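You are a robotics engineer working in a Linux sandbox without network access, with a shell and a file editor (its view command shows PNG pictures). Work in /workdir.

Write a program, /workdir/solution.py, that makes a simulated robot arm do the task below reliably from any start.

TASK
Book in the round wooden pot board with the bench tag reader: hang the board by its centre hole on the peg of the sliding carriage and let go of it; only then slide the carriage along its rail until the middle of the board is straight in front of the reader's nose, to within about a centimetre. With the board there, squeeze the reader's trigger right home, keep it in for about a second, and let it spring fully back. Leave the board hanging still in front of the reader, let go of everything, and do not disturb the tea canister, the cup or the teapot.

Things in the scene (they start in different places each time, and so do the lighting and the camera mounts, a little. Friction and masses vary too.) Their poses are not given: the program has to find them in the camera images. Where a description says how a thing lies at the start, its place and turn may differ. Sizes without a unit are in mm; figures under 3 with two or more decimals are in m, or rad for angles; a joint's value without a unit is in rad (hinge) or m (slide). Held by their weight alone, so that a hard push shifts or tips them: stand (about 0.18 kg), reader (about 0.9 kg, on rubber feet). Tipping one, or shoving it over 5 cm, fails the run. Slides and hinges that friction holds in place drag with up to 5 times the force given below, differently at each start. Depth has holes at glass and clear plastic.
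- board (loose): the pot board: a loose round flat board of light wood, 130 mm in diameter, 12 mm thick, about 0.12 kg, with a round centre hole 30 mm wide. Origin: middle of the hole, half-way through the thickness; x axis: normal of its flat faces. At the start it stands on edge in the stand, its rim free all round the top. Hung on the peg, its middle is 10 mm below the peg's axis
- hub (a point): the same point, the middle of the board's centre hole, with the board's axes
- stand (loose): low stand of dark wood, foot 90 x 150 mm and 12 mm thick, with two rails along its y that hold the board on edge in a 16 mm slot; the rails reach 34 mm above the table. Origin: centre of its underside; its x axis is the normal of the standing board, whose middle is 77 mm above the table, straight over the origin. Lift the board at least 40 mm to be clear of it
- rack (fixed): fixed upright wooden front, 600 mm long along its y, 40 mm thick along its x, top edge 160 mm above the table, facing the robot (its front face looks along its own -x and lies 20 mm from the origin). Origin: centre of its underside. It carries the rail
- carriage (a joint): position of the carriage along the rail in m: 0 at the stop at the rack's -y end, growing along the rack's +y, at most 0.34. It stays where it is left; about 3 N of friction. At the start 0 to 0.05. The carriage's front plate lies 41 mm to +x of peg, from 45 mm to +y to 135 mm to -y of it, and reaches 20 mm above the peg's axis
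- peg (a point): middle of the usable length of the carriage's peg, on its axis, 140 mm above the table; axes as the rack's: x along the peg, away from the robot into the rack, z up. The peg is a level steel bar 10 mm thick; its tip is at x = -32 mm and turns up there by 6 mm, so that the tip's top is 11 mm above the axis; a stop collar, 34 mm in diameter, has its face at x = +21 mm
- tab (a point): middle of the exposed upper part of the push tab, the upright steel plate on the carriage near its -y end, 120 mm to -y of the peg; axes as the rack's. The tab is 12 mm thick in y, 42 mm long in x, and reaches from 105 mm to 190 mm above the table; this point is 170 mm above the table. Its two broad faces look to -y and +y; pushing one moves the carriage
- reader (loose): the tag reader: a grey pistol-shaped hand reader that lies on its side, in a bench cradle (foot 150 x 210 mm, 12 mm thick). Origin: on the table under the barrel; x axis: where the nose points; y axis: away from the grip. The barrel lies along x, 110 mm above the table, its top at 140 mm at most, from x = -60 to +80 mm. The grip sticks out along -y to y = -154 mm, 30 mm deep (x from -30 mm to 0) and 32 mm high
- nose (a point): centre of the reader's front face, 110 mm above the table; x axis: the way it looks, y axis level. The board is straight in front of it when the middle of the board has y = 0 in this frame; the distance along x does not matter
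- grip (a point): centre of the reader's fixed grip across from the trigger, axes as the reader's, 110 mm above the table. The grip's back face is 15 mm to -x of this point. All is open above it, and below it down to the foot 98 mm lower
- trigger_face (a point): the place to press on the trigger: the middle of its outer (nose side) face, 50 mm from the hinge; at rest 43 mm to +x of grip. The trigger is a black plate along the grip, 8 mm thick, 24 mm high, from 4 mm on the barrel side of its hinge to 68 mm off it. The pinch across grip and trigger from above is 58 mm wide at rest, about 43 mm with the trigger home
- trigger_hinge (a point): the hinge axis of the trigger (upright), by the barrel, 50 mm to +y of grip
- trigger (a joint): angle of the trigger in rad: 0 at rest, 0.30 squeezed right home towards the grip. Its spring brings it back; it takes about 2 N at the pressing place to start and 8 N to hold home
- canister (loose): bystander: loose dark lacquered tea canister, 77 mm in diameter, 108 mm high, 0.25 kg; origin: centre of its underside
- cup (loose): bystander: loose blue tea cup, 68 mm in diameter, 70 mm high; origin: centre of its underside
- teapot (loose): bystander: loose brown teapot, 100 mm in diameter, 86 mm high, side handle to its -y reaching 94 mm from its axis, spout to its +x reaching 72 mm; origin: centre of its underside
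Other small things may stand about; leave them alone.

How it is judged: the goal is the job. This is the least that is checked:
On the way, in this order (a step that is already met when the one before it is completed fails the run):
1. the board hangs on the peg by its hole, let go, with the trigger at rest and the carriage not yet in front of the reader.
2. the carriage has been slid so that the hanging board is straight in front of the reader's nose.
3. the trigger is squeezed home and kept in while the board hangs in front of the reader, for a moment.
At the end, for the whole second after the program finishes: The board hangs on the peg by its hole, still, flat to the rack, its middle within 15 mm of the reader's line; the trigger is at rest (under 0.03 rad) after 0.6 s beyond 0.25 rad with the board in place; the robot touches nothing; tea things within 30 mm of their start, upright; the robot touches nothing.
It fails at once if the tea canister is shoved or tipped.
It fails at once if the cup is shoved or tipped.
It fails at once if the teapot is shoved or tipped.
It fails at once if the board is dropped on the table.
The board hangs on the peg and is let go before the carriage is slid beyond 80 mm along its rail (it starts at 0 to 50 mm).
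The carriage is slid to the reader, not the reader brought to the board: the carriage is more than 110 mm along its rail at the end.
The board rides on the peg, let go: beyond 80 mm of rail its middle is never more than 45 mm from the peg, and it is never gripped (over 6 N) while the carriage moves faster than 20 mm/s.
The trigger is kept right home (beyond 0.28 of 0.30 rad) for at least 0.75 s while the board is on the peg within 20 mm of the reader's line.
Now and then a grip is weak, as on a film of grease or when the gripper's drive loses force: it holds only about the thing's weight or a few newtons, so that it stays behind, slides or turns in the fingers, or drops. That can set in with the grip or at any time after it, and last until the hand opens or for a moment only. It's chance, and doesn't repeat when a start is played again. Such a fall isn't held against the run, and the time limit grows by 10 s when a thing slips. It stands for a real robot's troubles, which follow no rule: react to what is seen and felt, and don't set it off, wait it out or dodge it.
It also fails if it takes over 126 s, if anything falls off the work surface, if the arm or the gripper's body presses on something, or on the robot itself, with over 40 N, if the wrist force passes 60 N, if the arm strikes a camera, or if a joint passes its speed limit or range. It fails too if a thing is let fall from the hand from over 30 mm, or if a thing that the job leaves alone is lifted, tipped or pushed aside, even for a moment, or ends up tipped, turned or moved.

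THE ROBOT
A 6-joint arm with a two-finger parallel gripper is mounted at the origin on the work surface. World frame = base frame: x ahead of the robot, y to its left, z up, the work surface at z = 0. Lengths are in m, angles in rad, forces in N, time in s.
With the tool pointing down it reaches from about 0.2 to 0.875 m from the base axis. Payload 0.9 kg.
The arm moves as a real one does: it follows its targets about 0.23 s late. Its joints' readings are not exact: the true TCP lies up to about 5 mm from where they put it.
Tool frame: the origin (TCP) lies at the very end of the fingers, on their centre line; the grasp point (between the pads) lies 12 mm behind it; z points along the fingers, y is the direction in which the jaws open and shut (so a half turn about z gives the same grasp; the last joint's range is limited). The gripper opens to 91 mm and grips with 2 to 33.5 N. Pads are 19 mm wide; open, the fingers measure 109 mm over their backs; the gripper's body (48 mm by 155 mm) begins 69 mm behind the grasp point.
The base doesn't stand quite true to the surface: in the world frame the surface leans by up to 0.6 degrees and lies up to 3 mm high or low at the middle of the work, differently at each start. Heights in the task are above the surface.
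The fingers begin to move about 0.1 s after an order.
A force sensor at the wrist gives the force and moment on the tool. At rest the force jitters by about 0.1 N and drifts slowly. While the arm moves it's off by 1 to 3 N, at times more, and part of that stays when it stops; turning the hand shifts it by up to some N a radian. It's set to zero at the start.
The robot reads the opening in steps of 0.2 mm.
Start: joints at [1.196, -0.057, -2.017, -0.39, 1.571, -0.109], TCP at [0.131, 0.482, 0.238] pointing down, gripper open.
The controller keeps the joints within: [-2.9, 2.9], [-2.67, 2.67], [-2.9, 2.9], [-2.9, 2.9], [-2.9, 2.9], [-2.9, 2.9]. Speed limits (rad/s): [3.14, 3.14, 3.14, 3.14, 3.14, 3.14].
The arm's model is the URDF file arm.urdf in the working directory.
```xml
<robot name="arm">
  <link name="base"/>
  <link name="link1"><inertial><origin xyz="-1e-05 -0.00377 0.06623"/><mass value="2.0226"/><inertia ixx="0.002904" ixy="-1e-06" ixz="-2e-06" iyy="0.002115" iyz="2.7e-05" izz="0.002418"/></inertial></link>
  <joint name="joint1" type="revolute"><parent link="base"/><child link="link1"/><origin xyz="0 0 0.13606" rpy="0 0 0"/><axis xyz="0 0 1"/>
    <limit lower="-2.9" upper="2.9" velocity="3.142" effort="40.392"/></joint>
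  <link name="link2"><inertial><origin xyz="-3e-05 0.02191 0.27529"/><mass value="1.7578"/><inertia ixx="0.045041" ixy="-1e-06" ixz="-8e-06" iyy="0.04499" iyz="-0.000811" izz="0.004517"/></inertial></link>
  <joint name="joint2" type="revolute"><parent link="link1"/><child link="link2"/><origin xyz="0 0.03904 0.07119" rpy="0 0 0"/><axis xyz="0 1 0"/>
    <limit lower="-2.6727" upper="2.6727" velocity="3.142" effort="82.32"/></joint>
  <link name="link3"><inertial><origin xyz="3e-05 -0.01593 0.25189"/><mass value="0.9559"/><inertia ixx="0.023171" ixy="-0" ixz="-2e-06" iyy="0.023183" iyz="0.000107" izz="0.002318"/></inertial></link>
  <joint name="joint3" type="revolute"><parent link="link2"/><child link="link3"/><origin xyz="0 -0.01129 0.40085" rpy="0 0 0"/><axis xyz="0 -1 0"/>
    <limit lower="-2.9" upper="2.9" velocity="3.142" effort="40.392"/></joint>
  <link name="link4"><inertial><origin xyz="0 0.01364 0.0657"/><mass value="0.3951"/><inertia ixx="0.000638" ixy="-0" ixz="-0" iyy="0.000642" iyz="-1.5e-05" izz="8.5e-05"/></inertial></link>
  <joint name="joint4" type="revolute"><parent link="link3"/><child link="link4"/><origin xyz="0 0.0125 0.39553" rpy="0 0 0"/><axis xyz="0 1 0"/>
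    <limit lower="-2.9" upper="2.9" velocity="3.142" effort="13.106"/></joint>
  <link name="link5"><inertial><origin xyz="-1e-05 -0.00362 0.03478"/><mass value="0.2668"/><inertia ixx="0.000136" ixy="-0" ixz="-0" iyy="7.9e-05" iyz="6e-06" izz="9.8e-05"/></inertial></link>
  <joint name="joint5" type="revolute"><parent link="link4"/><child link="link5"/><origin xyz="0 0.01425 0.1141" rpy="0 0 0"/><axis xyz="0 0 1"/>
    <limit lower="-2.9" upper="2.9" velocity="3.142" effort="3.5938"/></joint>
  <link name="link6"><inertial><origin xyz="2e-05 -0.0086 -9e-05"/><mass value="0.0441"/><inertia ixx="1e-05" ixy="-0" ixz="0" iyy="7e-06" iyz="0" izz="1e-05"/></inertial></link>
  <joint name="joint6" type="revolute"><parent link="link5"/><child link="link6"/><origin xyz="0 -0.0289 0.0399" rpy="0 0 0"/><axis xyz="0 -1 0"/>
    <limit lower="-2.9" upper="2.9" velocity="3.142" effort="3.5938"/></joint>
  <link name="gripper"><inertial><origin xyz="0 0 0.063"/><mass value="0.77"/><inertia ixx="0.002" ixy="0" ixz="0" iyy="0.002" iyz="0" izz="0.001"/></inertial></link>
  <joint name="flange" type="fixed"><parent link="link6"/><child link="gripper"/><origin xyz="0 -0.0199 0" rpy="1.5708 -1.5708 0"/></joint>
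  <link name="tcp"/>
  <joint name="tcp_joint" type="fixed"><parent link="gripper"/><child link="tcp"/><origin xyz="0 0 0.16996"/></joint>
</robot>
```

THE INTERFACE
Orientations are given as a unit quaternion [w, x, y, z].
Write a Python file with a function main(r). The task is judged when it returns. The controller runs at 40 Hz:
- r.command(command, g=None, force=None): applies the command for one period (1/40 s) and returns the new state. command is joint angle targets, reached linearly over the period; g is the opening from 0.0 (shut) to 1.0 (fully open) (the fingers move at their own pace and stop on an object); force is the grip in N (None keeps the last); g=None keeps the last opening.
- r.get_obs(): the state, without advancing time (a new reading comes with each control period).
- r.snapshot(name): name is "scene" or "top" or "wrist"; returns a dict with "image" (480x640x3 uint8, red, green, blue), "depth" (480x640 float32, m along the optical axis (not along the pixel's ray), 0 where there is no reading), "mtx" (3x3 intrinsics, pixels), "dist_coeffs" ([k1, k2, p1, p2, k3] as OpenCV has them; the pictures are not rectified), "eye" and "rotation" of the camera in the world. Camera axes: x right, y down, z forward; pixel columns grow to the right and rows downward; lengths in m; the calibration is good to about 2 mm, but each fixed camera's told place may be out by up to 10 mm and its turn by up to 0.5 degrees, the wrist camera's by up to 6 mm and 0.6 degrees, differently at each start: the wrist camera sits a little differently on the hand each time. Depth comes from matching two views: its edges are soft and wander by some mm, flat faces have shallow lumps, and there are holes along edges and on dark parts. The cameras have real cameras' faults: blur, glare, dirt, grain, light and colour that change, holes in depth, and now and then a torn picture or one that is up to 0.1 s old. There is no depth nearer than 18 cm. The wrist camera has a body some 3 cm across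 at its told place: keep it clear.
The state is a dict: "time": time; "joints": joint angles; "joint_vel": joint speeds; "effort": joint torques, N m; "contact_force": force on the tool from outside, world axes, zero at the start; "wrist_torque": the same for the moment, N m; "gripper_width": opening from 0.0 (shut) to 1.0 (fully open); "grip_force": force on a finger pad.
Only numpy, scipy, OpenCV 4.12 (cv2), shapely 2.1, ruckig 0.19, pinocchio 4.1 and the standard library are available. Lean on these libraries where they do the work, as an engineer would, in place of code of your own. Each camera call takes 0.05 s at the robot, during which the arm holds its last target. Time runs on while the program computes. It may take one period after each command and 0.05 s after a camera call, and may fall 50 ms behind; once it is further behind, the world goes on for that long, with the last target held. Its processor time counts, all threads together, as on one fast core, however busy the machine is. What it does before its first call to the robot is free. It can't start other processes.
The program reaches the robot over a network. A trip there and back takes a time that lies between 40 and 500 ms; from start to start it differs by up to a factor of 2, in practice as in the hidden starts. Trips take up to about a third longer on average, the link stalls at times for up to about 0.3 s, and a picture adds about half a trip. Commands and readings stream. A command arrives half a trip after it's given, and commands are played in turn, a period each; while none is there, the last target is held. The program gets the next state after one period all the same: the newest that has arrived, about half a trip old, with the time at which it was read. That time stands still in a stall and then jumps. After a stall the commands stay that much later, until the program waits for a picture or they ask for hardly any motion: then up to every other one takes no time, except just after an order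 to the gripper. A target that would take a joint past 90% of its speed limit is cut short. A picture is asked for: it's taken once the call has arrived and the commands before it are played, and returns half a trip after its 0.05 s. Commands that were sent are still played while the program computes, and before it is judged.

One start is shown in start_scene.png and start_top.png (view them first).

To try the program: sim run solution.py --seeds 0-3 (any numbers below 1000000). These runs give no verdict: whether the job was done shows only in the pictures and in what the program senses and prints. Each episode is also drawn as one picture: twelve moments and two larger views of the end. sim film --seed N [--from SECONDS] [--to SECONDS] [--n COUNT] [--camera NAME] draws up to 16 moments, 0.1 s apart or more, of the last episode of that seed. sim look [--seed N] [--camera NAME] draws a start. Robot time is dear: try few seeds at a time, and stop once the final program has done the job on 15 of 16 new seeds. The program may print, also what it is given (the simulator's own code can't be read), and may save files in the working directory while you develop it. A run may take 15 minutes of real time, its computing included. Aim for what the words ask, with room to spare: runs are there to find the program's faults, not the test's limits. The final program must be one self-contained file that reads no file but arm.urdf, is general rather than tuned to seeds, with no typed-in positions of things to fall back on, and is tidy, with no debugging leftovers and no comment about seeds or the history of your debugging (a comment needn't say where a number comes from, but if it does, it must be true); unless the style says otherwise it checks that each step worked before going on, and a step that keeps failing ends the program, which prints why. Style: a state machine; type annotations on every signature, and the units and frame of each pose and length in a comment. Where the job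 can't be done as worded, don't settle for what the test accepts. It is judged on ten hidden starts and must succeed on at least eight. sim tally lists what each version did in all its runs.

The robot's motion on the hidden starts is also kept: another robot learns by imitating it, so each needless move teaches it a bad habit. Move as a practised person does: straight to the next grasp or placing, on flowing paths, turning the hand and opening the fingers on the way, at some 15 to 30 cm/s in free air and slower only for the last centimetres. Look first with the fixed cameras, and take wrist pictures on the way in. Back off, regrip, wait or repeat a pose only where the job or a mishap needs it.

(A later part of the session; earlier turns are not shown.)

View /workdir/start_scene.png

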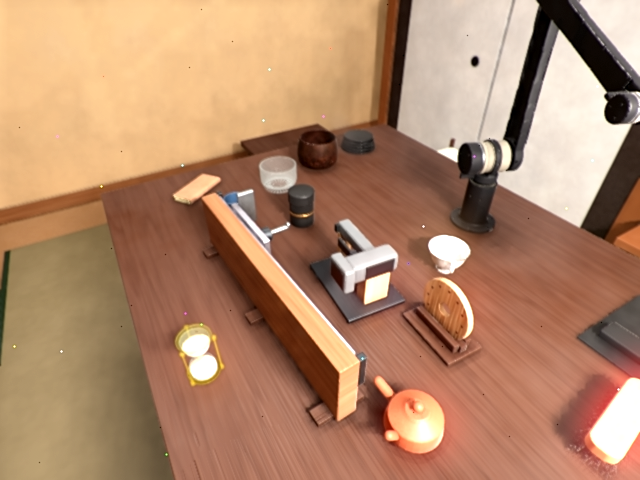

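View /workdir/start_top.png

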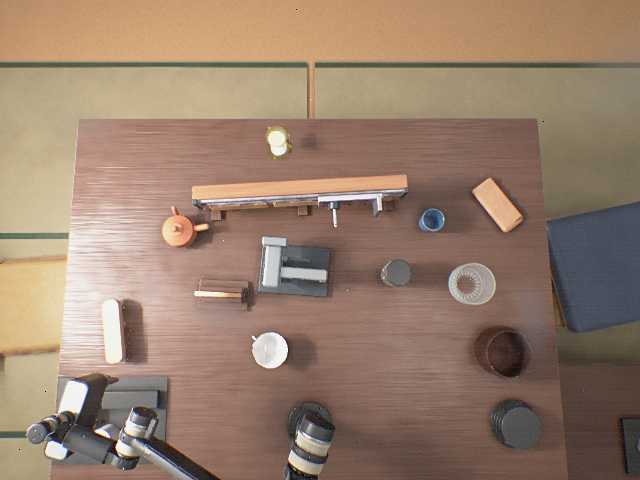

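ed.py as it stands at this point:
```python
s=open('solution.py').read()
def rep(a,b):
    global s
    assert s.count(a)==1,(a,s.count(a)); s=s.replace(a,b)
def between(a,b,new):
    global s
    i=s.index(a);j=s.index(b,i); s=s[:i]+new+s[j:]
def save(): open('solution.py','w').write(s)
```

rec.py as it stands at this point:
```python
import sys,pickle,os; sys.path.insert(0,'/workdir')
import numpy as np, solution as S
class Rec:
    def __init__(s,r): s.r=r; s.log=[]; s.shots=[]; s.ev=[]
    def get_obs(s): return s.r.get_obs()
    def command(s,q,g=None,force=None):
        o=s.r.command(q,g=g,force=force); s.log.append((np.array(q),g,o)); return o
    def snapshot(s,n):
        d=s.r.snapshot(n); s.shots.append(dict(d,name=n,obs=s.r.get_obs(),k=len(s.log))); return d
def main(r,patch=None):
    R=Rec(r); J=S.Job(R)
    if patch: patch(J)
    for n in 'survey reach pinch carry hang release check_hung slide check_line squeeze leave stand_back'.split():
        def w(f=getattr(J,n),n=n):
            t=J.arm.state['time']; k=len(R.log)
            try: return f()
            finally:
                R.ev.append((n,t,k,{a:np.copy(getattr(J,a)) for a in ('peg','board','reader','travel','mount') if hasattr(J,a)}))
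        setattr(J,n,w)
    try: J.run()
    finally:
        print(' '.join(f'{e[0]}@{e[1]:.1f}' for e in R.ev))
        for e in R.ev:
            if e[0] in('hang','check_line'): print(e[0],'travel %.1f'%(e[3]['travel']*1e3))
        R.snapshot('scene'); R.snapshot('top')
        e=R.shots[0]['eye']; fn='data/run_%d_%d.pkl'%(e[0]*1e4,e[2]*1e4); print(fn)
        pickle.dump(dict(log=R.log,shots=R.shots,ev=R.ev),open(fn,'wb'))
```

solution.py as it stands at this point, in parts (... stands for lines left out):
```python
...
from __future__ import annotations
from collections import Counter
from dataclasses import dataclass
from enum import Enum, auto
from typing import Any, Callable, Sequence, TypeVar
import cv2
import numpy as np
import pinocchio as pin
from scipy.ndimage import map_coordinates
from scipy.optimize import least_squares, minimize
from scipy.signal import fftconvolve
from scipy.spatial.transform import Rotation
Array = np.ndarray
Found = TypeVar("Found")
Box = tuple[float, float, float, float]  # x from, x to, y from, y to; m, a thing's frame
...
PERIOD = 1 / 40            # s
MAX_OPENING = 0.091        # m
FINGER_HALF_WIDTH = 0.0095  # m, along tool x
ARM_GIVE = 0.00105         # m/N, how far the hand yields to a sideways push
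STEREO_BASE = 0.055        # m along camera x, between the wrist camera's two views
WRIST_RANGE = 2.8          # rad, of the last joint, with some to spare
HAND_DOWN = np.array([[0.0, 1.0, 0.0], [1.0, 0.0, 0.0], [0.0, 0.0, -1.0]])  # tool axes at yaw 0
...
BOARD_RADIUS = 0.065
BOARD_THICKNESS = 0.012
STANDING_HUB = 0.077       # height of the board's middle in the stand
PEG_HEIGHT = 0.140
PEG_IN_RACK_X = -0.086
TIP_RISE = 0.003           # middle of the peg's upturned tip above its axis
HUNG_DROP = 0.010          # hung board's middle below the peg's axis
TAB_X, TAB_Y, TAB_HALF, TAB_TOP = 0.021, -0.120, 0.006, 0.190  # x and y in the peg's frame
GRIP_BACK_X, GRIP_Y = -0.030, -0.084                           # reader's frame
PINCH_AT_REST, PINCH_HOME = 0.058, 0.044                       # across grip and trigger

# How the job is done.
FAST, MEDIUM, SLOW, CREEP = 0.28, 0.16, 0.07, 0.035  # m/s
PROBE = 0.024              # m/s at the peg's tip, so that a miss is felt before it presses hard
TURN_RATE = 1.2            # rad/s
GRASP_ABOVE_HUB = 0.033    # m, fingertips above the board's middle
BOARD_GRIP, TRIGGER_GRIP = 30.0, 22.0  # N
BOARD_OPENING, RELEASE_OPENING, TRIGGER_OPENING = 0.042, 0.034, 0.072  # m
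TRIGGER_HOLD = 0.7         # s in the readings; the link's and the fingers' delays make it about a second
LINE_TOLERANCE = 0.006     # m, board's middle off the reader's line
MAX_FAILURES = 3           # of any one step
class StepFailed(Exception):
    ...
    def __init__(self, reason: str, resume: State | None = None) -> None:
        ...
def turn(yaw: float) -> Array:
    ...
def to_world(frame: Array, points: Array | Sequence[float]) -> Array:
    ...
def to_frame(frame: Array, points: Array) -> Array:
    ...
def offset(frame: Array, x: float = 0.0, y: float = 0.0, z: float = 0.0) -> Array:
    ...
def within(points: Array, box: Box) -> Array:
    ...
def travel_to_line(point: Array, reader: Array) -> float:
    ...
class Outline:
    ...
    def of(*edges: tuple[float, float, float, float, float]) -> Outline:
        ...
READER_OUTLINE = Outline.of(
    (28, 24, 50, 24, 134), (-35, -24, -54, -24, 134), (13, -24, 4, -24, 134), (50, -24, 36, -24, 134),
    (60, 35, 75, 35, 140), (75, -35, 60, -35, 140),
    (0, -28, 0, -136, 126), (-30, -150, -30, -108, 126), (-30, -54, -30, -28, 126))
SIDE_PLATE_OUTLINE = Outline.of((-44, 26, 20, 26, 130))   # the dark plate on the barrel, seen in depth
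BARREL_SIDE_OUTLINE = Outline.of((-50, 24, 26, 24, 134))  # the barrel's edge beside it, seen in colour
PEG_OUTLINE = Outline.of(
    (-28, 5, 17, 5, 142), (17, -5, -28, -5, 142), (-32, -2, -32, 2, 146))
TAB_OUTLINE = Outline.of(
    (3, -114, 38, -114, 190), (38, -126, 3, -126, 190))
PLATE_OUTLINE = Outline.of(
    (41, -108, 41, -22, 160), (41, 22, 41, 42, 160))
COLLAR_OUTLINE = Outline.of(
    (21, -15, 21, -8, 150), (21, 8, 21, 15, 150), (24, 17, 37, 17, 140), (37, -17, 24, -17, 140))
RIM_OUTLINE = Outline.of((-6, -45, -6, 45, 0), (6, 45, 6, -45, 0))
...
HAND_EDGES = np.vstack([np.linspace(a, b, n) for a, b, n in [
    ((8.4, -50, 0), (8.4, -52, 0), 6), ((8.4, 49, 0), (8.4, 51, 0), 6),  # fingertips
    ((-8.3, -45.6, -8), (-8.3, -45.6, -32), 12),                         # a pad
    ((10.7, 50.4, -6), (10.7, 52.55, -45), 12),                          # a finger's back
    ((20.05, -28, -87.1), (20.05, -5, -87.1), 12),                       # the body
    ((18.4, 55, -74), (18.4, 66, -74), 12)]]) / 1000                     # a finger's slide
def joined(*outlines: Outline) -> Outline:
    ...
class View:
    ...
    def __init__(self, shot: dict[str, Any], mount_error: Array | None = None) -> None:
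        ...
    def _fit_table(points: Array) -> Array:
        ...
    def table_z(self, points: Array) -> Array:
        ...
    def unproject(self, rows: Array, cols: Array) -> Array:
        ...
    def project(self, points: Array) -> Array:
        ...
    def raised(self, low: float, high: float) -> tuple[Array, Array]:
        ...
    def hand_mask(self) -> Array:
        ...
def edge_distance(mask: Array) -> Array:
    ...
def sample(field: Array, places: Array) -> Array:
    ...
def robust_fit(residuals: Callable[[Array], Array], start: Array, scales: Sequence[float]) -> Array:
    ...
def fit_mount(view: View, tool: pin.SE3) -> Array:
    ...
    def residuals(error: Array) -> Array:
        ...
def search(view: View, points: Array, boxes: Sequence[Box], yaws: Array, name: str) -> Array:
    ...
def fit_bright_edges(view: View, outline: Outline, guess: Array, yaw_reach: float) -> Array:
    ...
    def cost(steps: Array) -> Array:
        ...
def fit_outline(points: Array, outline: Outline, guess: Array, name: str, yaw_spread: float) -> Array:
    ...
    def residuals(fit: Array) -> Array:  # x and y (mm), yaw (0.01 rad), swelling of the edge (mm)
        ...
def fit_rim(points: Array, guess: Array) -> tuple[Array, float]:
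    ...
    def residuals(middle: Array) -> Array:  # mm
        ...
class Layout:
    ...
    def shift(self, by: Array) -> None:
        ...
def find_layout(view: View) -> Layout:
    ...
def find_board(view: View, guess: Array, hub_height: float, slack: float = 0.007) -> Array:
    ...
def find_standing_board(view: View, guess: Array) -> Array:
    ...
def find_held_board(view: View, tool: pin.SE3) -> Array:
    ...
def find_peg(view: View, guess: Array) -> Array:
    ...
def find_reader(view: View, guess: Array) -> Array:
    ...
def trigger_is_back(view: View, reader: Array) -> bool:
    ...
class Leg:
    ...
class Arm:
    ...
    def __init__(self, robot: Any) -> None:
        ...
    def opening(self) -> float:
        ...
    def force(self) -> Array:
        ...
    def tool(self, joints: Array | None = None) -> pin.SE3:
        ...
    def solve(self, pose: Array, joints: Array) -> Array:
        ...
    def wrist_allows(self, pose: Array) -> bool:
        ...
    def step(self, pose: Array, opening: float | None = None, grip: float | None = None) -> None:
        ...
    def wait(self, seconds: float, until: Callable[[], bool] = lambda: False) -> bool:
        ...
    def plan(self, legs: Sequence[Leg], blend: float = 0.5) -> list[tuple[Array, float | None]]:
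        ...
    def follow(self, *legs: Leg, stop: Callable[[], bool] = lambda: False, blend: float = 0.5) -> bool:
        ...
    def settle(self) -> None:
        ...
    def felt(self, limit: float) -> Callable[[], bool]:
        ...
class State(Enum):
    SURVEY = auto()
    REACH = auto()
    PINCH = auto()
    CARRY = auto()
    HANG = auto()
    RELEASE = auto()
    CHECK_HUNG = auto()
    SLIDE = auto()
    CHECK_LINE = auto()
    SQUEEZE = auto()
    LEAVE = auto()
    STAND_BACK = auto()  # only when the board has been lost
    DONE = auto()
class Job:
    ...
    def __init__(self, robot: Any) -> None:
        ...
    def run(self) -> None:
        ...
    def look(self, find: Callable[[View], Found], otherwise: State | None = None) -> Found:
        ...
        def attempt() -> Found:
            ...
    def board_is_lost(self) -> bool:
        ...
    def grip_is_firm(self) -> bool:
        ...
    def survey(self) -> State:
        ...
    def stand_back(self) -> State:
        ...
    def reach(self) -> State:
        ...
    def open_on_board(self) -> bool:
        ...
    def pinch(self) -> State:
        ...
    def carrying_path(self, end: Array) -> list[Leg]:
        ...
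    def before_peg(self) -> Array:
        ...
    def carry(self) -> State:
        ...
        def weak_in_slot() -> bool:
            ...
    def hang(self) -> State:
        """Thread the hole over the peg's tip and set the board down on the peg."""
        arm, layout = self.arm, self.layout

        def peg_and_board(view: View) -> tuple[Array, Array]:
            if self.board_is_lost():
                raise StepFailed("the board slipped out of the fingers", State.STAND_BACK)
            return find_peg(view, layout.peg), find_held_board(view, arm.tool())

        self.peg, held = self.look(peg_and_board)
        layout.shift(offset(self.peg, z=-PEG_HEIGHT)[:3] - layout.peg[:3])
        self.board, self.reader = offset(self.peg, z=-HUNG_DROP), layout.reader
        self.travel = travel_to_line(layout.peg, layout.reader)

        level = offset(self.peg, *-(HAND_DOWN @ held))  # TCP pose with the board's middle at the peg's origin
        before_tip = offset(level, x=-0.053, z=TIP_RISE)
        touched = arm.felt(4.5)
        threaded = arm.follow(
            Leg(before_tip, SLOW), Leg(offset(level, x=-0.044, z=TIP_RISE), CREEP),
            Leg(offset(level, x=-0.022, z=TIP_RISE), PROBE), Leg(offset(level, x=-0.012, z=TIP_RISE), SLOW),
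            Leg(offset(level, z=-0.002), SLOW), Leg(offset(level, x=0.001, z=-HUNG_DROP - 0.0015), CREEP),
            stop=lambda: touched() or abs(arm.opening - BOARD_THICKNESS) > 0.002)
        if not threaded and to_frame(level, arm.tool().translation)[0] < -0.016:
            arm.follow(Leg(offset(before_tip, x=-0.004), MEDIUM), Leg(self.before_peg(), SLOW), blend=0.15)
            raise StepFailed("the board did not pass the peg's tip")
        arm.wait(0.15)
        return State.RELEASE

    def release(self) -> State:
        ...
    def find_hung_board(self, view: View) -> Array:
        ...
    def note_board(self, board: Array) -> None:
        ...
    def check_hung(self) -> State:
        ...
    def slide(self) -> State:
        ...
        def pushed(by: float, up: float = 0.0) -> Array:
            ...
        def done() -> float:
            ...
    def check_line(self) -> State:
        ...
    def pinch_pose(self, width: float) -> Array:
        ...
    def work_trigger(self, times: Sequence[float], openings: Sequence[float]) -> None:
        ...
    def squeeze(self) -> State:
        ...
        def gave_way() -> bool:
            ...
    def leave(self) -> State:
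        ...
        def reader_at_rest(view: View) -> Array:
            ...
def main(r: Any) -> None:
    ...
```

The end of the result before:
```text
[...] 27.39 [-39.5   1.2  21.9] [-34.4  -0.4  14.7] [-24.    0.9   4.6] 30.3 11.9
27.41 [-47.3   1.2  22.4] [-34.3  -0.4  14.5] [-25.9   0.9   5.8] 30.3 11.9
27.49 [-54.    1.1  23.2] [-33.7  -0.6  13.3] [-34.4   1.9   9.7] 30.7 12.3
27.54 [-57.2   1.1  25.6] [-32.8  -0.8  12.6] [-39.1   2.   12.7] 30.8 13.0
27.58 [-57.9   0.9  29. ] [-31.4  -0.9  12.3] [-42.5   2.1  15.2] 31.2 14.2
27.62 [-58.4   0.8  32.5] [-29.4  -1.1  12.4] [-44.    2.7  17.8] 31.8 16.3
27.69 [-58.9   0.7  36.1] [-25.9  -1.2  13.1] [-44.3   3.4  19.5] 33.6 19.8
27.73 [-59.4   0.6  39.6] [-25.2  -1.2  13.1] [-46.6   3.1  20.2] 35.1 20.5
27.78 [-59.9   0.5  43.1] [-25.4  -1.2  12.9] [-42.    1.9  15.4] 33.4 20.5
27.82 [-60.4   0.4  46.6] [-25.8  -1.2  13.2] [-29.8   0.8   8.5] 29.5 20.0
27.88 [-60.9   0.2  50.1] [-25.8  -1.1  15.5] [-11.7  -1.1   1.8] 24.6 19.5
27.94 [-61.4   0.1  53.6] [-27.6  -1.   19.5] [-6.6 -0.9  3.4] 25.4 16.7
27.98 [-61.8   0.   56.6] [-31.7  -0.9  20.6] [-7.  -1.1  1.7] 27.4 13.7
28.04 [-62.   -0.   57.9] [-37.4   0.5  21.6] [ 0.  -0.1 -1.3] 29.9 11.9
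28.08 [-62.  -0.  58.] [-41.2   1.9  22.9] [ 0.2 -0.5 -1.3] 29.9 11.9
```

```bash
cd /workdir; python3 - <<'E'
from ed import *
rep("""Leg(offset(level, x=-0.044, z=TIP_RISE), CREEP),
            Leg(offset(level, x=-0.022, z=TIP_RISE), PROBE),""","""Leg(offset(level, x=-0.039, z=TIP_RISE), CREEP),
            Leg(offset(level, x=-0.022, z=TIP_RISE), PROBE),""")
rep("PROBE = 0.024","PROBE = 0.014")
rep("arm.felt(4.5)","arm.felt(3.5)")
rep("""        layout.shift(offset(self.peg""","""        if held[2] > self.grasp_height + 0.004:
            print(f"The board has slid {(held[2] - self.grasp_height) * 1000:.0f} mm in the fingers.")
        layout.shift(offset(self.peg""")
save()
E
cat > inj3.py <<'E'
import sys; sys.path.insert(0,'/workdir')
import rec, numpy as np, solution as S
def patch(J):
    n={'h':0}; f=S.find_held_board
    def fh(v,t):
        h=f(v,t); n['h']+=1
        return h+[0,0,-.014] if n['h']==1 else h
    S.find_held_board=fh
def main(r): rec.main(r,patch)
E
sim run inj3.py --seeds 8; cat solution.py
```

```text
seed 8: ran (33.46 s, 0.28 s of it while the program computed)
  peaks (forces smoothed over 0.04 s; joint_speed as a share of its limit): {'wrist_N': 21.72, 'joint_speed': 0.32}
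  printed:
    12.3 s, HANG: the board did not pass the peg's tip
    The board has slid 7 mm in the fingers.
    The trigger was home, at a pinch of 44.0 mm.
    The trigger is back, and the board is 1.7 mm off the reader's line.
    Booked in after 31.0 s.
    survey@0.0 reach@0.0 pinch@4.8 carry@5.5 hang@8.7 hang@12.3 release@16.2 check_hung@16.7 slide@18.8 check_line@23.9 squeeze@24.6 leave@29.0
    hang travel 212.4
    hang travel 212.4
    check_line travel 2.0
    data/run_3703_12674.pkl
seed 8 drawn, picture: /workdir/pics/film_27_8.png
1 run
"""Book in the pot board: hang it on the peg, slide it in front of the reader, pull the trigger.

Lengths are in m, angles in rad, forces in N and times in s, unless a comment says mm.
A pose is [x, y, z, yaw] in the world (base) frame, unless a comment names another frame.
The hand always points down. At yaw 0 its jaws close along world x and its camera is on the +y side.
Heights are above the table. The things' own frames are those of the task description.
"""
from __future__ import annotations

from collections import Counter
from dataclasses import dataclass
from enum import Enum, auto
from typing import Any, Callable, Sequence, TypeVar

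import cv2
import numpy as np
import pinocchio as pin
from scipy.ndimage import map_coordinates
from scipy.optimize import least_squares, minimize
from scipy.signal import fftconvolve
from scipy.spatial.transform import Rotation

Array = np.ndarray
Found = TypeVar("Found")
Box = tuple[float, float, float, float]  # x from, x to, y from, y to; m, a thing's frame

# The robot.
PERIOD = 1 / 40            # s
MAX_OPENING = 0.091        # m
FINGER_HALF_WIDTH = 0.0095  # m, along tool x
ARM_GIVE = 0.00105         # m/N, how far the hand yields to a sideways push
STEREO_BASE = 0.055        # m along camera x, between the wrist camera's two views
WRIST_RANGE = 2.8          # rad, of the last joint, with some to spare
HAND_DOWN = np.array([[0.0, 1.0, 0.0], [1.0, 0.0, 0.0], [0.0, 0.0, -1.0]])  # tool axes at yaw 0

# The things; m, each in its own frame.
BOARD_RADIUS = 0.065
BOARD_THICKNESS = 0.012
STANDING_HUB = 0.077       # height of the board's middle in the stand
PEG_HEIGHT = 0.140
PEG_IN_RACK_X = -0.086
TIP_RISE = 0.003           # middle of the peg's upturned tip above its axis
HUNG_DROP = 0.010          # hung board's middle below the peg's axis
TAB_X, TAB_Y, TAB_HALF, TAB_TOP = 0.021, -0.120, 0.006, 0.190  # x and y in the peg's frame
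GRIP_BACK_X, GRIP_Y = -0.030, -0.084                           # reader's frame
PINCH_AT_REST, PINCH_HOME = 0.058, 0.044                       # across grip and trigger

# How the job is done.
FAST, MEDIUM, SLOW, CREEP = 0.28, 0.16, 0.07, 0.035  # m/s
PROBE = 0.014              # m/s at the peg's tip, so that a miss is felt before it presses hard
TURN_RATE = 1.2            # rad/s
GRASP_ABOVE_HUB = 0.033    # m, fingertips above the board's middle
BOARD_GRIP, TRIGGER_GRIP = 30.0, 22.0  # N
BOARD_OPENING, RELEASE_OPENING, TRIGGER_OPENING = 0.042, 0.034, 0.072  # m
TRIGGER_HOLD = 0.7         # s in the readings; the link's and the fingers' delays make it about a second
LINE_TOLERANCE = 0.006     # m, board's middle off the reader's line
MAX_FAILURES = 3           # of any one step


class StepFailed(Exception):
    """A step did not work; `resume` is the state to go on from, None for the same one."""

    def __init__(self, reason: str, resume: State | None = None) -> None:
        super().__init__(reason)
        self.resume = resume


# ---------------------------------------------------------------- geometry

def turn(yaw: float) -> Array:
    """Rotation matrix about z."""
    c, s = np.cos(yaw), np.sin(yaw)
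    return np.array([[c, -s, 0.0], [s, c, 0.0], [0.0, 0.0, 1.0]])


def to_world(frame: Array, points: Array | Sequence[float]) -> Array:
    """Points (m) given in the frame at pose `frame`, in the world."""
    return frame[:3] + np.asarray(points) @ turn(frame[3]).T


def to_frame(frame: Array, points: Array) -> Array:
    """World points (m) in the frame at pose `frame`."""
    return (points - frame[:3]) @ turn(frame[3])


def offset(frame: Array, x: float = 0.0, y: float = 0.0, z: float = 0.0) -> Array:
    """The pose `frame`, shifted along its own axes (m)."""
    return np.append(to_world(frame, [x, y, z]), frame[3])


def within(points: Array, box: Box) -> Array:
    """Which points lie over the box."""
    x, y = points[:, 0], points[:, 1]
    return (x > box[0]) & (x < box[1]) & (y > box[2]) & (y < box[3])


def travel_to_line(point: Array, reader: Array) -> float:
    """How far (m) the pose `point` must go along its own y to be on the reader's line."""
    return float(-to_frame(reader, point[:3])[1] / np.cos(point[3] - reader[3]))


@dataclass
class Outline:
    """Samples of a thing's top edges, in its frame: points (m) and outward normals."""
    points: Array
    normals: Array

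    @staticmethod
    def of(*edges: tuple[float, float, float, float, float]) -> Outline:
        """From edges (x0, y0, x1, y1, height) in mm that run clockwise, seen from above."""
        points, normals = [], []
        for x0, y0, x1, y1, height in edges:
            length = np.hypot(x1 - x0, y1 - y0)
            count = int(length / 2) + 1
            points.append(np.linspace([x0, y0, height], [x1, y1, height], count) / 1000)
            normals.append(np.tile([(y0 - y1) / length, (x1 - x0) / length, 0.0], (count, 1)))
        return Outline(np.vstack(points), np.vstack(normals))


READER_OUTLINE = Outline.of(
    (28, 24, 50, 24, 134), (-35, -24, -54, -24, 134), (13, -24, 4, -24, 134), (50, -24, 36, -24, 134),
    (60, 35, 75, 35, 140), (75, -35, 60, -35, 140),
    (0, -28, 0, -136, 126), (-30, -150, -30, -108, 126), (-30, -54, -30, -28, 126))
SIDE_PLATE_OUTLINE = Outline.of((-44, 26, 20, 26, 130))   # the dark plate on the barrel, seen in depth
BARREL_SIDE_OUTLINE = Outline.of((-50, 24, 26, 24, 134))  # the barrel's edge beside it, seen in colour
PEG_OUTLINE = Outline.of(
    (-28, 5, 17, 5, 142), (17, -5, -28, -5, 142), (-32, -2, -32, 2, 146))
TAB_OUTLINE = Outline.of(
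    (3, -114, 38, -114, 190), (38, -126, 3, -126, 190))
PLATE_OUTLINE = Outline.of(
    (41, -108, 41, -22, 160), (41, 22, 41, 42, 160))
COLLAR_OUTLINE = Outline.of(
    (21, -15, 21, -8, 150), (21, 8, 21, 15, 150), (24, 17, 37, 17, 140), (37, -17, 24, -17, 140))
RIM_OUTLINE = Outline.of((-6, -45, -6, 45, 0), (6, 45, 6, -45, 0))

# The open hand's edges as the wrist camera sees them; m, tool frame.
HAND_EDGES = np.vstack([np.linspace(a, b, n) for a, b, n in [
    ((8.4, -50, 0), (8.4, -52, 0), 6), ((8.4, 49, 0), (8.4, 51, 0), 6),  # fingertips
    ((-8.3, -45.6, -8), (-8.3, -45.6, -32), 12),                         # a pad
    ((10.7, 50.4, -6), (10.7, 52.55, -45), 12),                          # a finger's back
    ((20.05, -28, -87.1), (20.05, -5, -87.1), 12),                       # the body
    ((18.4, 55, -74), (18.4, 66, -74), 12)]]) / 1000                     # a finger's slide


def joined(*outlines: Outline) -> Outline:
    """Several outlines in one frame as one."""
    return Outline(np.vstack([o.points for o in outlines]), np.vstack([o.normals for o in outlines]))


# ---------------------------------------------------------------- pictures

class View:
    """One picture with its depth as world points, and the table found in it."""

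    def __init__(self, shot: dict[str, Any], mount_error: Array | None = None) -> None:
        """`mount_error`: the camera's true place (m) and turn (rad) in its told frame."""
        self.image, self.depth = shot["image"], shot["depth"]
        self.matrix = np.asarray(shot["mtx"], float)
        self.distortion = np.asarray(shot["dist_coeffs"], float)
        self.axes = Rotation.from_quat(np.roll(shot["rotation"], -1)).as_matrix()
        self.eye = np.asarray(shot["eye"], float)  # m, world
        if mount_error is not None:
            self.eye = self.eye + self.axes @ mount_error[:3]
            self.axes = self.axes @ Rotation.from_rotvec(mount_error[3:]).as_matrix()
        rows, cols = np.nonzero(self.depth[::6, ::6])
        self.table = self._fit_table(self.unproject(rows * 6, cols * 6))

    @staticmethod
    def _fit_table(points: Array) -> Array:
        """The table as z = [x, y, 1] . result (m, world)."""
        points = points[np.abs(points[:, 2]) < 0.04]
        if len(points) < 300:
            raise StepFailed("the table is not in the picture")
        basis = np.column_stack([points[:, :2], np.ones(len(points))])
        plane = np.array([0.0, 0.0, np.median(points[:, 2])])
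        for band in (0.008, 0.006, 0.005, 0.004):
            near = np.abs(points[:, 2] - basis @ plane) < band
            plane = np.linalg.lstsq(basis[near], points[near, 2], rcond=None)[0]
        return plane

    def table_z(self, points: Array) -> Array:
        """World z (m) of the table under world points."""
        return points[..., :2] @ self.table[:2] + self.table[2]

    def unproject(self, rows: Array, cols: Array) -> Array:
        """World points (m) of pixels that have depth."""
        if len(rows) == 0:
            return np.empty((0, 3))
        pixels = np.column_stack([cols, rows]).astype(np.float32)[:, None]
        rays = cv2.undistortPoints(pixels, self.matrix, self.distortion)[:, 0]
        seen = np.column_stack([rays, np.ones(len(rays))]) * self.depth[rows, cols, None]
        return self.eye + seen @ self.axes.T

    def project(self, points: Array) -> Array:
        """Pixel rows and columns (2 x N) of world points (m)."""
        pixels = cv2.projectPoints((points - self.eye) @ self.axes, np.zeros(3), np.zeros(3),
                                   self.matrix, self.distortion)[0]
        return pixels[:, 0, ::-1].T

    def raised(self, low: float, high: float) -> tuple[Array, Array]:
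        """World points (m) between two heights above the table, and their heights (m)."""
        rows, cols = np.ogrid[:self.depth.shape[0], :self.depth.shape[1]]
        (fx, _, cx), (_, fy, cy), _ = self.matrix
        up = np.append(-self.table[:2], 1.0) @ self.axes
        rough = self.eye[2] - self.table_z(self.eye) + self.depth * (
            up[0] * (cols - cx) / fx + up[1] * (rows - cy) / fy + up[2])
        points = self.unproject(*np.nonzero((self.depth > 0) & (rough > low - 0.005) & (rough < high + 0.005)))
        heights = points[:, 2] - self.table_z(points)
        keep = (heights > low) & (heights < high)
        return points[keep], heights[keep]

    def hand_mask(self) -> Array:
        """Pixels without depth that join the picture's bottom: the hand, its load and their shadow."""
        holes = cv2.morphologyEx((self.depth == 0).astype(np.uint8), cv2.MORPH_OPEN, np.ones((3, 3)))
        labels = cv2.connectedComponents(holes)[1]
        return (labels == labels[-1, labels.shape[1] // 2]).astype(np.uint8)


def edge_distance(mask: Array) -> Array:
    """Signed distance (cells) to the edge of a mask, negative inside."""
    inside = cv2.distanceTransform(mask, cv2.DIST_L2, 5)
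    outside = cv2.distanceTransform(1 - mask, cv2.DIST_L2, 5)
    return cv2.GaussianBlur(np.where(mask > 0, 0.5 - inside, outside - 0.5), (0, 0), 1)


def sample(field: Array, places: Array) -> Array:
    """A 2-d array read between its cells, at places (2 x N)."""
    return map_coordinates(field, places, order=1, mode="nearest", output=float)


def robust_fit(residuals: Callable[[Array], Array], start: Array, scales: Sequence[float]) -> Array:
    """Least squares that sets outliers aside, more strictly with each of `scales`."""
    for scale in scales:
        start = least_squares(residuals, start, loss="cauchy", f_scale=scale, max_nfev=15,
                              ftol=1e-4, xtol=1e-4).x
    return start


def fit_mount(view: View, tool: pin.SE3) -> Array:
    """The wrist camera's true place (m) and turn (rad) in its told frame, from the open hand's outline."""
    field = edge_distance(view.hand_mask())
    told = (HAND_EDGES @ tool.rotation.T + tool.translation - view.eye) @ view.axes
    spread = np.array([0.0025] * 3 + [0.0045] * 3)

    def residuals(error: Array) -> Array:
        place, tilt = np.split(error * spread, 2)
        seen = (told - place) @ Rotation.from_rotvec(tilt).as_matrix()
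        return np.append(sample(field, view.project(view.eye + seen @ view.axes.T)), error)

    error = robust_fit(residuals, np.zeros(6), (30, 4, 1.5))
    if np.mean(np.abs(residuals(error)[:-6]) < 1.5) < 0.75:
        raise StepFailed("the fingers' outline is not clear in the wrist picture")
    return error * spread


def search(view: View, points: Array, boxes: Sequence[Box], yaws: Array, name: str) -> Array:
    """Rough pose, on the table, at which `boxes` are best filled by `points` (m, world) with free room round them."""
    cell, margin = 0.005, 0.03
    if len(points) < 20:
        raise StepFailed(f"the {name} is not in the top picture")
    reach = np.ceil((np.abs(boxes).reshape(-1, 2, 2).max(axis=(0, 2)) + margin) / cell).astype(int)
    x, y = np.mgrid[-reach[0]:reach[0] + 1, -reach[1]:reach[1] + 1] * cell
    gap = np.min([np.max([b[0] - x, x - b[1], b[2] - y, y - b[3]], axis=0) for b in boxes], axis=0)
    inside, around = gap <= 1e-6, (gap > 0.008) & (gap < margin)
    kernel = (inside / inside.sum() - 2 * around / around.sum()).astype(np.float32)
    best_score, best = 0.35, None
    for yaw in yaws:
        cells = np.round(points @ turn(yaw)[:, :2] / cell).astype(int)
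        corner = cells.min(axis=0) - 4
        grid = np.zeros(cells.max(axis=0) - corner + 5, np.float32)
        grid[tuple((cells - corner).T)] = 1
        grid = cv2.morphologyEx(grid, cv2.MORPH_CLOSE, np.ones((3, 3)))
        _, score, _, (col, row) = cv2.minMaxLoc(fftconvolve(grid, kernel[::-1, ::-1], mode="same"))
        if score > best_score:
            best_score, best = score, np.append(turn(yaw)[:, :2] @ (corner + [row, col]) * cell, yaw)
    if best is None:
        raise StepFailed(f"the {name} is not found standing in the top picture")
    best[2] = view.table_z(best)
    return best


def fit_bright_edges(view: View, outline: Outline, guess: Array, yaw_reach: float) -> Array:
    """Pose near `guess` at which the picture is brighter inside the outline than just outside."""
    grey = cv2.medianBlur(cv2.cvtColor(view.image, cv2.COLOR_RGB2GRAY), 3).astype(np.float32)
    grey = cv2.GaussianBlur(grey, (0, 0), 0.7)
    straddle = np.vstack([outline.points - 0.003 * outline.normals, outline.points + 0.003 * outline.normals])
    pixels = view.project(to_world(guess, straddle))
    unit = np.diag([0.001, 0.001, 0.0, yaw_reach / 8])[[0, 1, 3]]
    flow = np.stack([view.project(to_world(guess + step, straddle)) - pixels for step in unit], axis=-1)

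    def cost(steps: Array) -> Array:
        inner, outer = np.split(sample(grey, (pixels[..., None] + flow @ steps.reshape(3, -1))), 2)
< truncated lines 308-636 >
...urn
                state = failure.resume or state
        print(f"Booked in after {self.arm.state['time']:.1f} s.")

    def look(self, find: Callable[[View], Found], otherwise: State | None = None) -> Found:
        """What `find` makes of a wrist picture taken at rest; a picture that does not serve is retaken once."""
        def attempt() -> Found:
            shot = self.arm.robot.snapshot("wrist")
            self.arm.state = self.arm.robot.get_obs()
            return find(View(shot, self.mount))

        self.arm.wait(0.25)
        try:
            return attempt()
        except StepFailed as failure:
            print(f"Looking again: {failure}")
        try:
            return attempt()
        except StepFailed as failure:
            raise StepFailed(str(failure), failure.resume or otherwise) from None

    def board_is_lost(self) -> bool:
        """Whether the fingers have shut on nothing."""
        return self.arm.opening < BOARD_THICKNESS / 2

    def grip_is_firm(self) -> bool:
        """Whether the pads press on the board about as hard as ordered."""
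        return self.arm.state["grip_force"] > 0.7 * BOARD_GRIP

    def survey(self) -> State:
        """Find the things, and see from the fingers how the wrist camera sits."""
        self.layout = find_layout(View(self.arm.robot.snapshot("top")))
        if self.mount is None:
            self.mount = fit_mount(View(self.arm.robot.snapshot("wrist")), self.arm.tool())
        return State.REACH

    def stand_back(self) -> State:
        """Get out of the top camera's way, so that it can look for the board."""
        above = self.arm.target.copy()
        above[2] = max(above[2], self.home[2])
        self.arm.follow(Leg(above, MEDIUM), Leg(self.home, FAST))
        self.arm.wait(0.25)
        return State.SURVEY

    def reach(self) -> State:
        """Bring the open fingers down astride the top of the standing board."""
        arm, stand = self.arm, self.layout.stand
        if not arm.wrist_allows(offset(stand, z=0.2) + [0, 0, 0, 0.08]):
            stand[3] -= np.pi
        arm.follow(Leg(offset(stand, y=-0.015, z=0.23), FAST, opening=BOARD_OPENING))
        hub, table_z = self.look(lambda view: (find_standing_board(view, stand), view.table_z(stand)),
                                 otherwise=State.STAND_BACK)
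        self.layout.shift(np.append(hub[:2], table_z) - stand[:3])
        stand[3] = hub[3]
        tab = to_frame(hub, to_world(self.layout.peg, [[TAB_X, TAB_Y, 0.0]]))
        tab_under_hand = within(tab, (-0.115, 0.115, -0.06, 0.06))[0]
        self.grasp_height = GRASP_ABOVE_HUB + (0.013 if tab_under_hand else 0.0)
        if not arm.follow(Leg(offset(hub, z=0.1), MEDIUM), Leg(offset(hub, z=0.055), MEDIUM),
                          Leg(offset(hub, z=self.grasp_height), SLOW), stop=arm.felt(10)):
            arm.follow(Leg(offset(hub, z=0.1), MEDIUM), blend=0.2)
            raise StepFailed("the fingers met something on the way down")
        return State.PINCH

    def open_on_board(self) -> bool:
        """Open the fingers off the board; whether they have opened."""
        self.arm.step(self.arm.target, RELEASE_OPENING)
        return self.arm.wait(1.5, until=lambda: self.arm.opening > BOARD_THICKNESS + 0.008)

    def pinch(self) -> State:
        """Shut the fingers on the board."""
        arm = self.arm
        arm.step(arm.target, 0.0, BOARD_GRIP)
        firm = arm.wait(1.2, until=self.grip_is_firm)
        if abs(arm.opening - BOARD_THICKNESS) > 0.003:
            self.open_on_board()
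            arm.follow(Leg(offset(arm.target, z=0.06), MEDIUM))
            raise StepFailed("the board is not between the fingers", State.REACH)
        if not firm:
            self.open_on_board()
            raise StepFailed("the grip is weak")
        return State.CARRY

    def carrying_path(self, end: Array) -> list[Leg]:
        """From the stand to the TCP pose `end`: clear of the rack, and over what stands between."""
        start, peg = self.arm.target, self.layout.peg
        hanging = self.grasp_height + BOARD_RADIUS + 0.03  # m under the TCP, with room to spare
        back = min(0.0, to_frame(peg, end[:3])[0] - 0.01 - to_frame(peg, start[:3])[0])
        line = np.linspace(start + np.append(turn(peg[3])[:, 0] * back, 0.0), end, 21)
        obstacles = self.layout.obstacles
        near = np.linalg.norm(line[:, None, :2] - obstacles[:, :2], axis=2) < BOARD_RADIUS + 0.03
        needed = peg[2] + hanging + np.max(near * obstacles[:, 2], axis=1, initial=0.0)
        if abs(end[3] - start[3]) > np.pi / 3:
            needed = np.maximum(needed, peg[2] + hanging + TAB_TOP)
        blocked = np.nonzero(needed > end[2])[0]
        first, last = np.min(blocked, initial=5), np.max(blocked, initial=12)
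        rise, fall = line[first].copy(), line[last].copy()
        rise[2] = fall[2] = max(needed.max(), end[2] + 0.01)
        fall[3] = end[3]
        return [Leg(offset(start, z=0.015), SLOW), Leg(offset(start, z=0.06), MEDIUM),
                Leg(rise, FAST), Leg(fall, FAST), Leg(end, MEDIUM)]

    def before_peg(self) -> Array:
        """TCP pose from which the wrist camera sees both the held board and the peg."""
        return offset(self.layout.peg, x=-0.062, z=PEG_HEIGHT + self.grasp_height + 0.025)

    def carry(self) -> State:
        """Lift the board out of the stand and bring it before the peg."""
        arm, start = self.arm, self.arm.target

        def weak_in_slot() -> bool:
            return not self.grip_is_firm() and arm.target[2] < start[2] + 0.02

        if arm.follow(*self.carrying_path(self.before_peg()), stop=lambda: weak_in_slot() or self.board_is_lost()):
            return State.HANG
        if weak_in_slot():
            arm.follow(Leg(start, SLOW), blend=0.2)
            self.open_on_board()
            raise StepFailed("the grip went weak in the stand", State.PINCH)
        over_stand = np.linalg.norm(arm.tool().translation[:2] - start[:2]) < 0.04
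        raise StepFailed("the board slipped out of the fingers", State.REACH if over_stand else State.STAND_BACK)

    def hang(self) -> State:
        """Thread the hole over the peg's tip and set the board down on the peg."""
        arm, layout = self.arm, self.layout

        def peg_and_board(view: View) -> tuple[Array, Array]:
            if self.board_is_lost():
                raise StepFailed("the board slipped out of the fingers", State.STAND_BACK)
            return find_peg(view, layout.peg), find_held_board(view, arm.tool())

        self.peg, held = self.look(peg_and_board)
        if held[2] > self.grasp_height + 0.004:
            print(f"The board has slid {(held[2] - self.grasp_height) * 1000:.0f} mm in the fingers.")
        layout.shift(offset(self.peg, z=-PEG_HEIGHT)[:3] - layout.peg[:3])
        self.board, self.reader = offset(self.peg, z=-HUNG_DROP), layout.reader
        self.travel = travel_to_line(layout.peg, layout.reader)

        level = offset(self.peg, *-(HAND_DOWN @ held))  # TCP pose with the board's middle at the peg's origin
        before_tip = offset(level, x=-0.053, z=TIP_RISE)
        touched = arm.felt(3.5)
        threaded = arm.follow(
            Leg(before_tip, SLOW), Leg(offset(level, x=-0.039, z=TIP_RISE), CREEP),
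            Leg(offset(level, x=-0.022, z=TIP_RISE), PROBE), Leg(offset(level, x=-0.012, z=TIP_RISE), SLOW),
            Leg(offset(level, z=-0.002), SLOW), Leg(offset(level, x=0.001, z=-HUNG_DROP - 0.0015), CREEP),
            stop=lambda: touched() or abs(arm.opening - BOARD_THICKNESS) > 0.002)
        if not threaded and to_frame(level, arm.tool().translation)[0] < -0.016:
            arm.follow(Leg(offset(before_tip, x=-0.004), MEDIUM), Leg(self.before_peg(), SLOW), blend=0.15)
            raise StepFailed("the board did not pass the peg's tip")
        arm.wait(0.15)
        return State.RELEASE

    def release(self) -> State:
        """Let go of the board."""
        if not self.open_on_board():
            raise StepFailed("the fingers do not open")
        return State.CHECK_HUNG

    def find_hung_board(self, view: View) -> Array:
        """Pose of the hanging board's middle, with the rail's axes."""
        board = np.append(find_board(view, self.board, PEG_HEIGHT - HUNG_DROP)[:3], self.peg[3])
        if abs(to_frame(self.peg, board[:3])[0]) > 0.025:
            raise StepFailed("the board is not on the peg")
        return board

    def note_board(self, board: Array) -> None:
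        """Take the board's place along the rail as the peg's, and work out what is left to slide."""
        self.board = board
        self.peg = offset(self.peg, y=to_frame(self.peg, board[:3])[1])
        self.travel = travel_to_line(board, self.reader)

    def check_hung(self) -> State:
        """On the way to the tab, see that the board hangs on the peg."""
        self.arm.follow(Leg(offset(self.arm.target, y=-0.02, z=0.05), MEDIUM),
                        Leg(offset(self.peg, TAB_X - 0.003, TAB_Y - 0.026, 0.1), FAST, opening=0.0))
        self.look(self.find_hung_board, otherwise=State.STAND_BACK)
        return State.SLIDE

    def slide(self) -> State:
        """Push the tab with the side of the shut fingers until the peg is on the reader's line."""
        arm, way, distance = self.arm, np.sign(self.travel), abs(self.travel)
        touch = offset(self.peg, TAB_X - 0.003, TAB_Y - way * (TAB_HALF + FINGER_HALF_WIDTH), 0.028)
        along = way * turn(touch[3])[:, 1]  # unit vector of the push, world

        def pushed(by: float, up: float = 0.0) -> Array:
            """TCP pose `by` (m) past first touch, and `up` (m) higher."""
            return offset(touch, y=way * by, z=up)

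        def done() -> float:
            """How far (m) the joints' readings put the fingers past first touch."""
            return float((arm.tool().translation - touch[:3]) @ along)

        legs = [Leg(pushed(-0.012, 0.02), MEDIUM), Leg(pushed(-0.012), SLOW), Leg(pushed(0.003), CREEP),
                Leg(pushed(max(distance - 0.006, 0.003)), MEDIUM), Leg(pushed(distance), CREEP)]
        if np.linalg.norm(arm.target[:2] - touch[:2]) > 0.03:
            legs.insert(0, Leg(pushed(-0.012, 0.08), FAST, opening=0.0))
        idle, give = arm.force, 0.0  # give: m that the target leads by, as the arm yields to the drag
        jammed = arm.felt(30)
        for pose, opening in arm.plan(legs):
            if jammed():
                break
            give += 0.06 * (ARM_GIVE * max(0.0, (idle - arm.force) @ along - 1.0) - give)
            arm.step(offset(pose, y=way * give), opening)
        for _ in range(4):
            arm.settle()
            if jammed() or distance - done() < 0.003:
                break
            arm.follow(Leg(offset(arm.target, y=way * min(distance - done(), 0.012)), CREEP), blend=0.3)

        moved = max(0.0, done())
        self.peg, self.board = offset(self.peg, y=way * moved), offset(self.board, y=way * moved)
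        arm.follow(Leg(pushed(moved - 0.009), SLOW), Leg(pushed(moved - 0.011, 0.05), MEDIUM),
                   Leg(offset(self.peg, x=-0.11, y=-0.07, z=0.13), FAST, opening=TRIGGER_OPENING))
        return State.CHECK_LINE

    def check_line(self) -> State:
        """On the way to the trigger, see that the board is in front of the reader's nose."""
        self.reader, board = self.look(lambda view: (find_reader(view, self.reader), self.find_hung_board(view)))
        self.note_board(board)
        if abs(self.travel) > LINE_TOLERANCE:
            raise StepFailed(f"the board is {self.travel * 1000:.0f} mm off the reader's line", State.SLIDE)
        return State.SQUEEZE

    def pinch_pose(self, width: float) -> Array:
        """TCP pose at which fingers `width` (m) apart touch the back of the reader's grip."""
        return offset(self.reader, GRIP_BACK_X + width / 2, GRIP_Y, 0.098)

    def work_trigger(self, times: Sequence[float], openings: Sequence[float]) -> None:
        """Take the fingers through `openings` (m) while the hand shifts to keep the rear one on the grip's back."""
        lag = 0.16  # s, by which the arm follows its orders later than the fingers do
        for now in np.arange(0.0, times[-1] + lag + PERIOD, PERIOD):
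            hand, fingers = np.interp([now, now - lag], times, openings)
            self.arm.step(self.pinch_pose(np.clip(hand, PINCH_HOME, PINCH_AT_REST)), fingers, TRIGGER_GRIP)

    def squeeze(self) -> State:
        """Pinch grip and trigger, keep the trigger home for a second and let it back."""
        arm, astride = self.arm, self.pinch_pose(PINCH_AT_REST)
        if np.linalg.norm(arm.target - astride) > 0.01 and not arm.follow(
                Leg(offset(astride, z=0.075), FAST), Leg(offset(astride, z=0.03), MEDIUM),
                Leg(astride, SLOW), stop=arm.felt(10)):
            arm.follow(Leg(offset(astride, z=0.15), MEDIUM), blend=0.3)
            self.reader = self.look(lambda view: find_reader(view, self.reader))
            raise StepFailed("the fingers met something on the way down")
        self.work_trigger([0.0, 0.15, 0.7, 0.8],
                          [TRIGGER_OPENING, PINCH_AT_REST + 0.002, PINCH_HOME, PINCH_HOME - 0.008])
        # The spring takes about half the grip, so a firmer pinch means that the trigger is on its stop.
        home = arm.wait(1.0, until=lambda: arm.state["grip_force"] > 0.7 * TRIGGER_GRIP
                        and abs(arm.opening - PINCH_HOME) < 0.003)
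        width, since = arm.opening, arm.state["time"]

        def gave_way() -> bool:
            return arm.opening > width + 0.0005

        if home:
            arm.wait(3.0, until=lambda: gave_way() or arm.state["time"] > since + TRIGGER_HOLD)
        kept = home and not gave_way()
        self.work_trigger([0.0, 0.4, 0.5], [PINCH_HOME, PINCH_AT_REST, TRIGGER_OPENING])
        if not kept:
            arm.wait(0.4)
            raise StepFailed("the trigger did not stay home")
        print(f"The trigger was home, at a pinch of {width * 1000:.1f} mm.")
        return State.LEAVE

    def leave(self) -> State:
        """Lift the hand clear, and see that the trigger is back and the reader still faces the board."""
        def reader_at_rest(view: View) -> Array:
            reader = find_reader(view, self.reader)
            if not trigger_is_back(view, reader):
                raise StepFailed("the trigger has not sprung back")
            return reader

        self.arm.follow(Leg(offset(self.pinch_pose(PINCH_AT_REST), z=0.13), MEDIUM))
        self.reader = self.look(reader_at_rest)
        self.note_board(self.board)
        report = f"the board is {self.travel * 1000:.1f} mm off the reader's line"
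        if abs(self.travel) > 0.01:
            raise StepFailed(report, State.SLIDE)
        print(f"The trigger is back, and {report}.")
        return State.DONE


def main(r: Any) -> None:
    """Do the job with the robot `r`."""
    Job(r).run()
```

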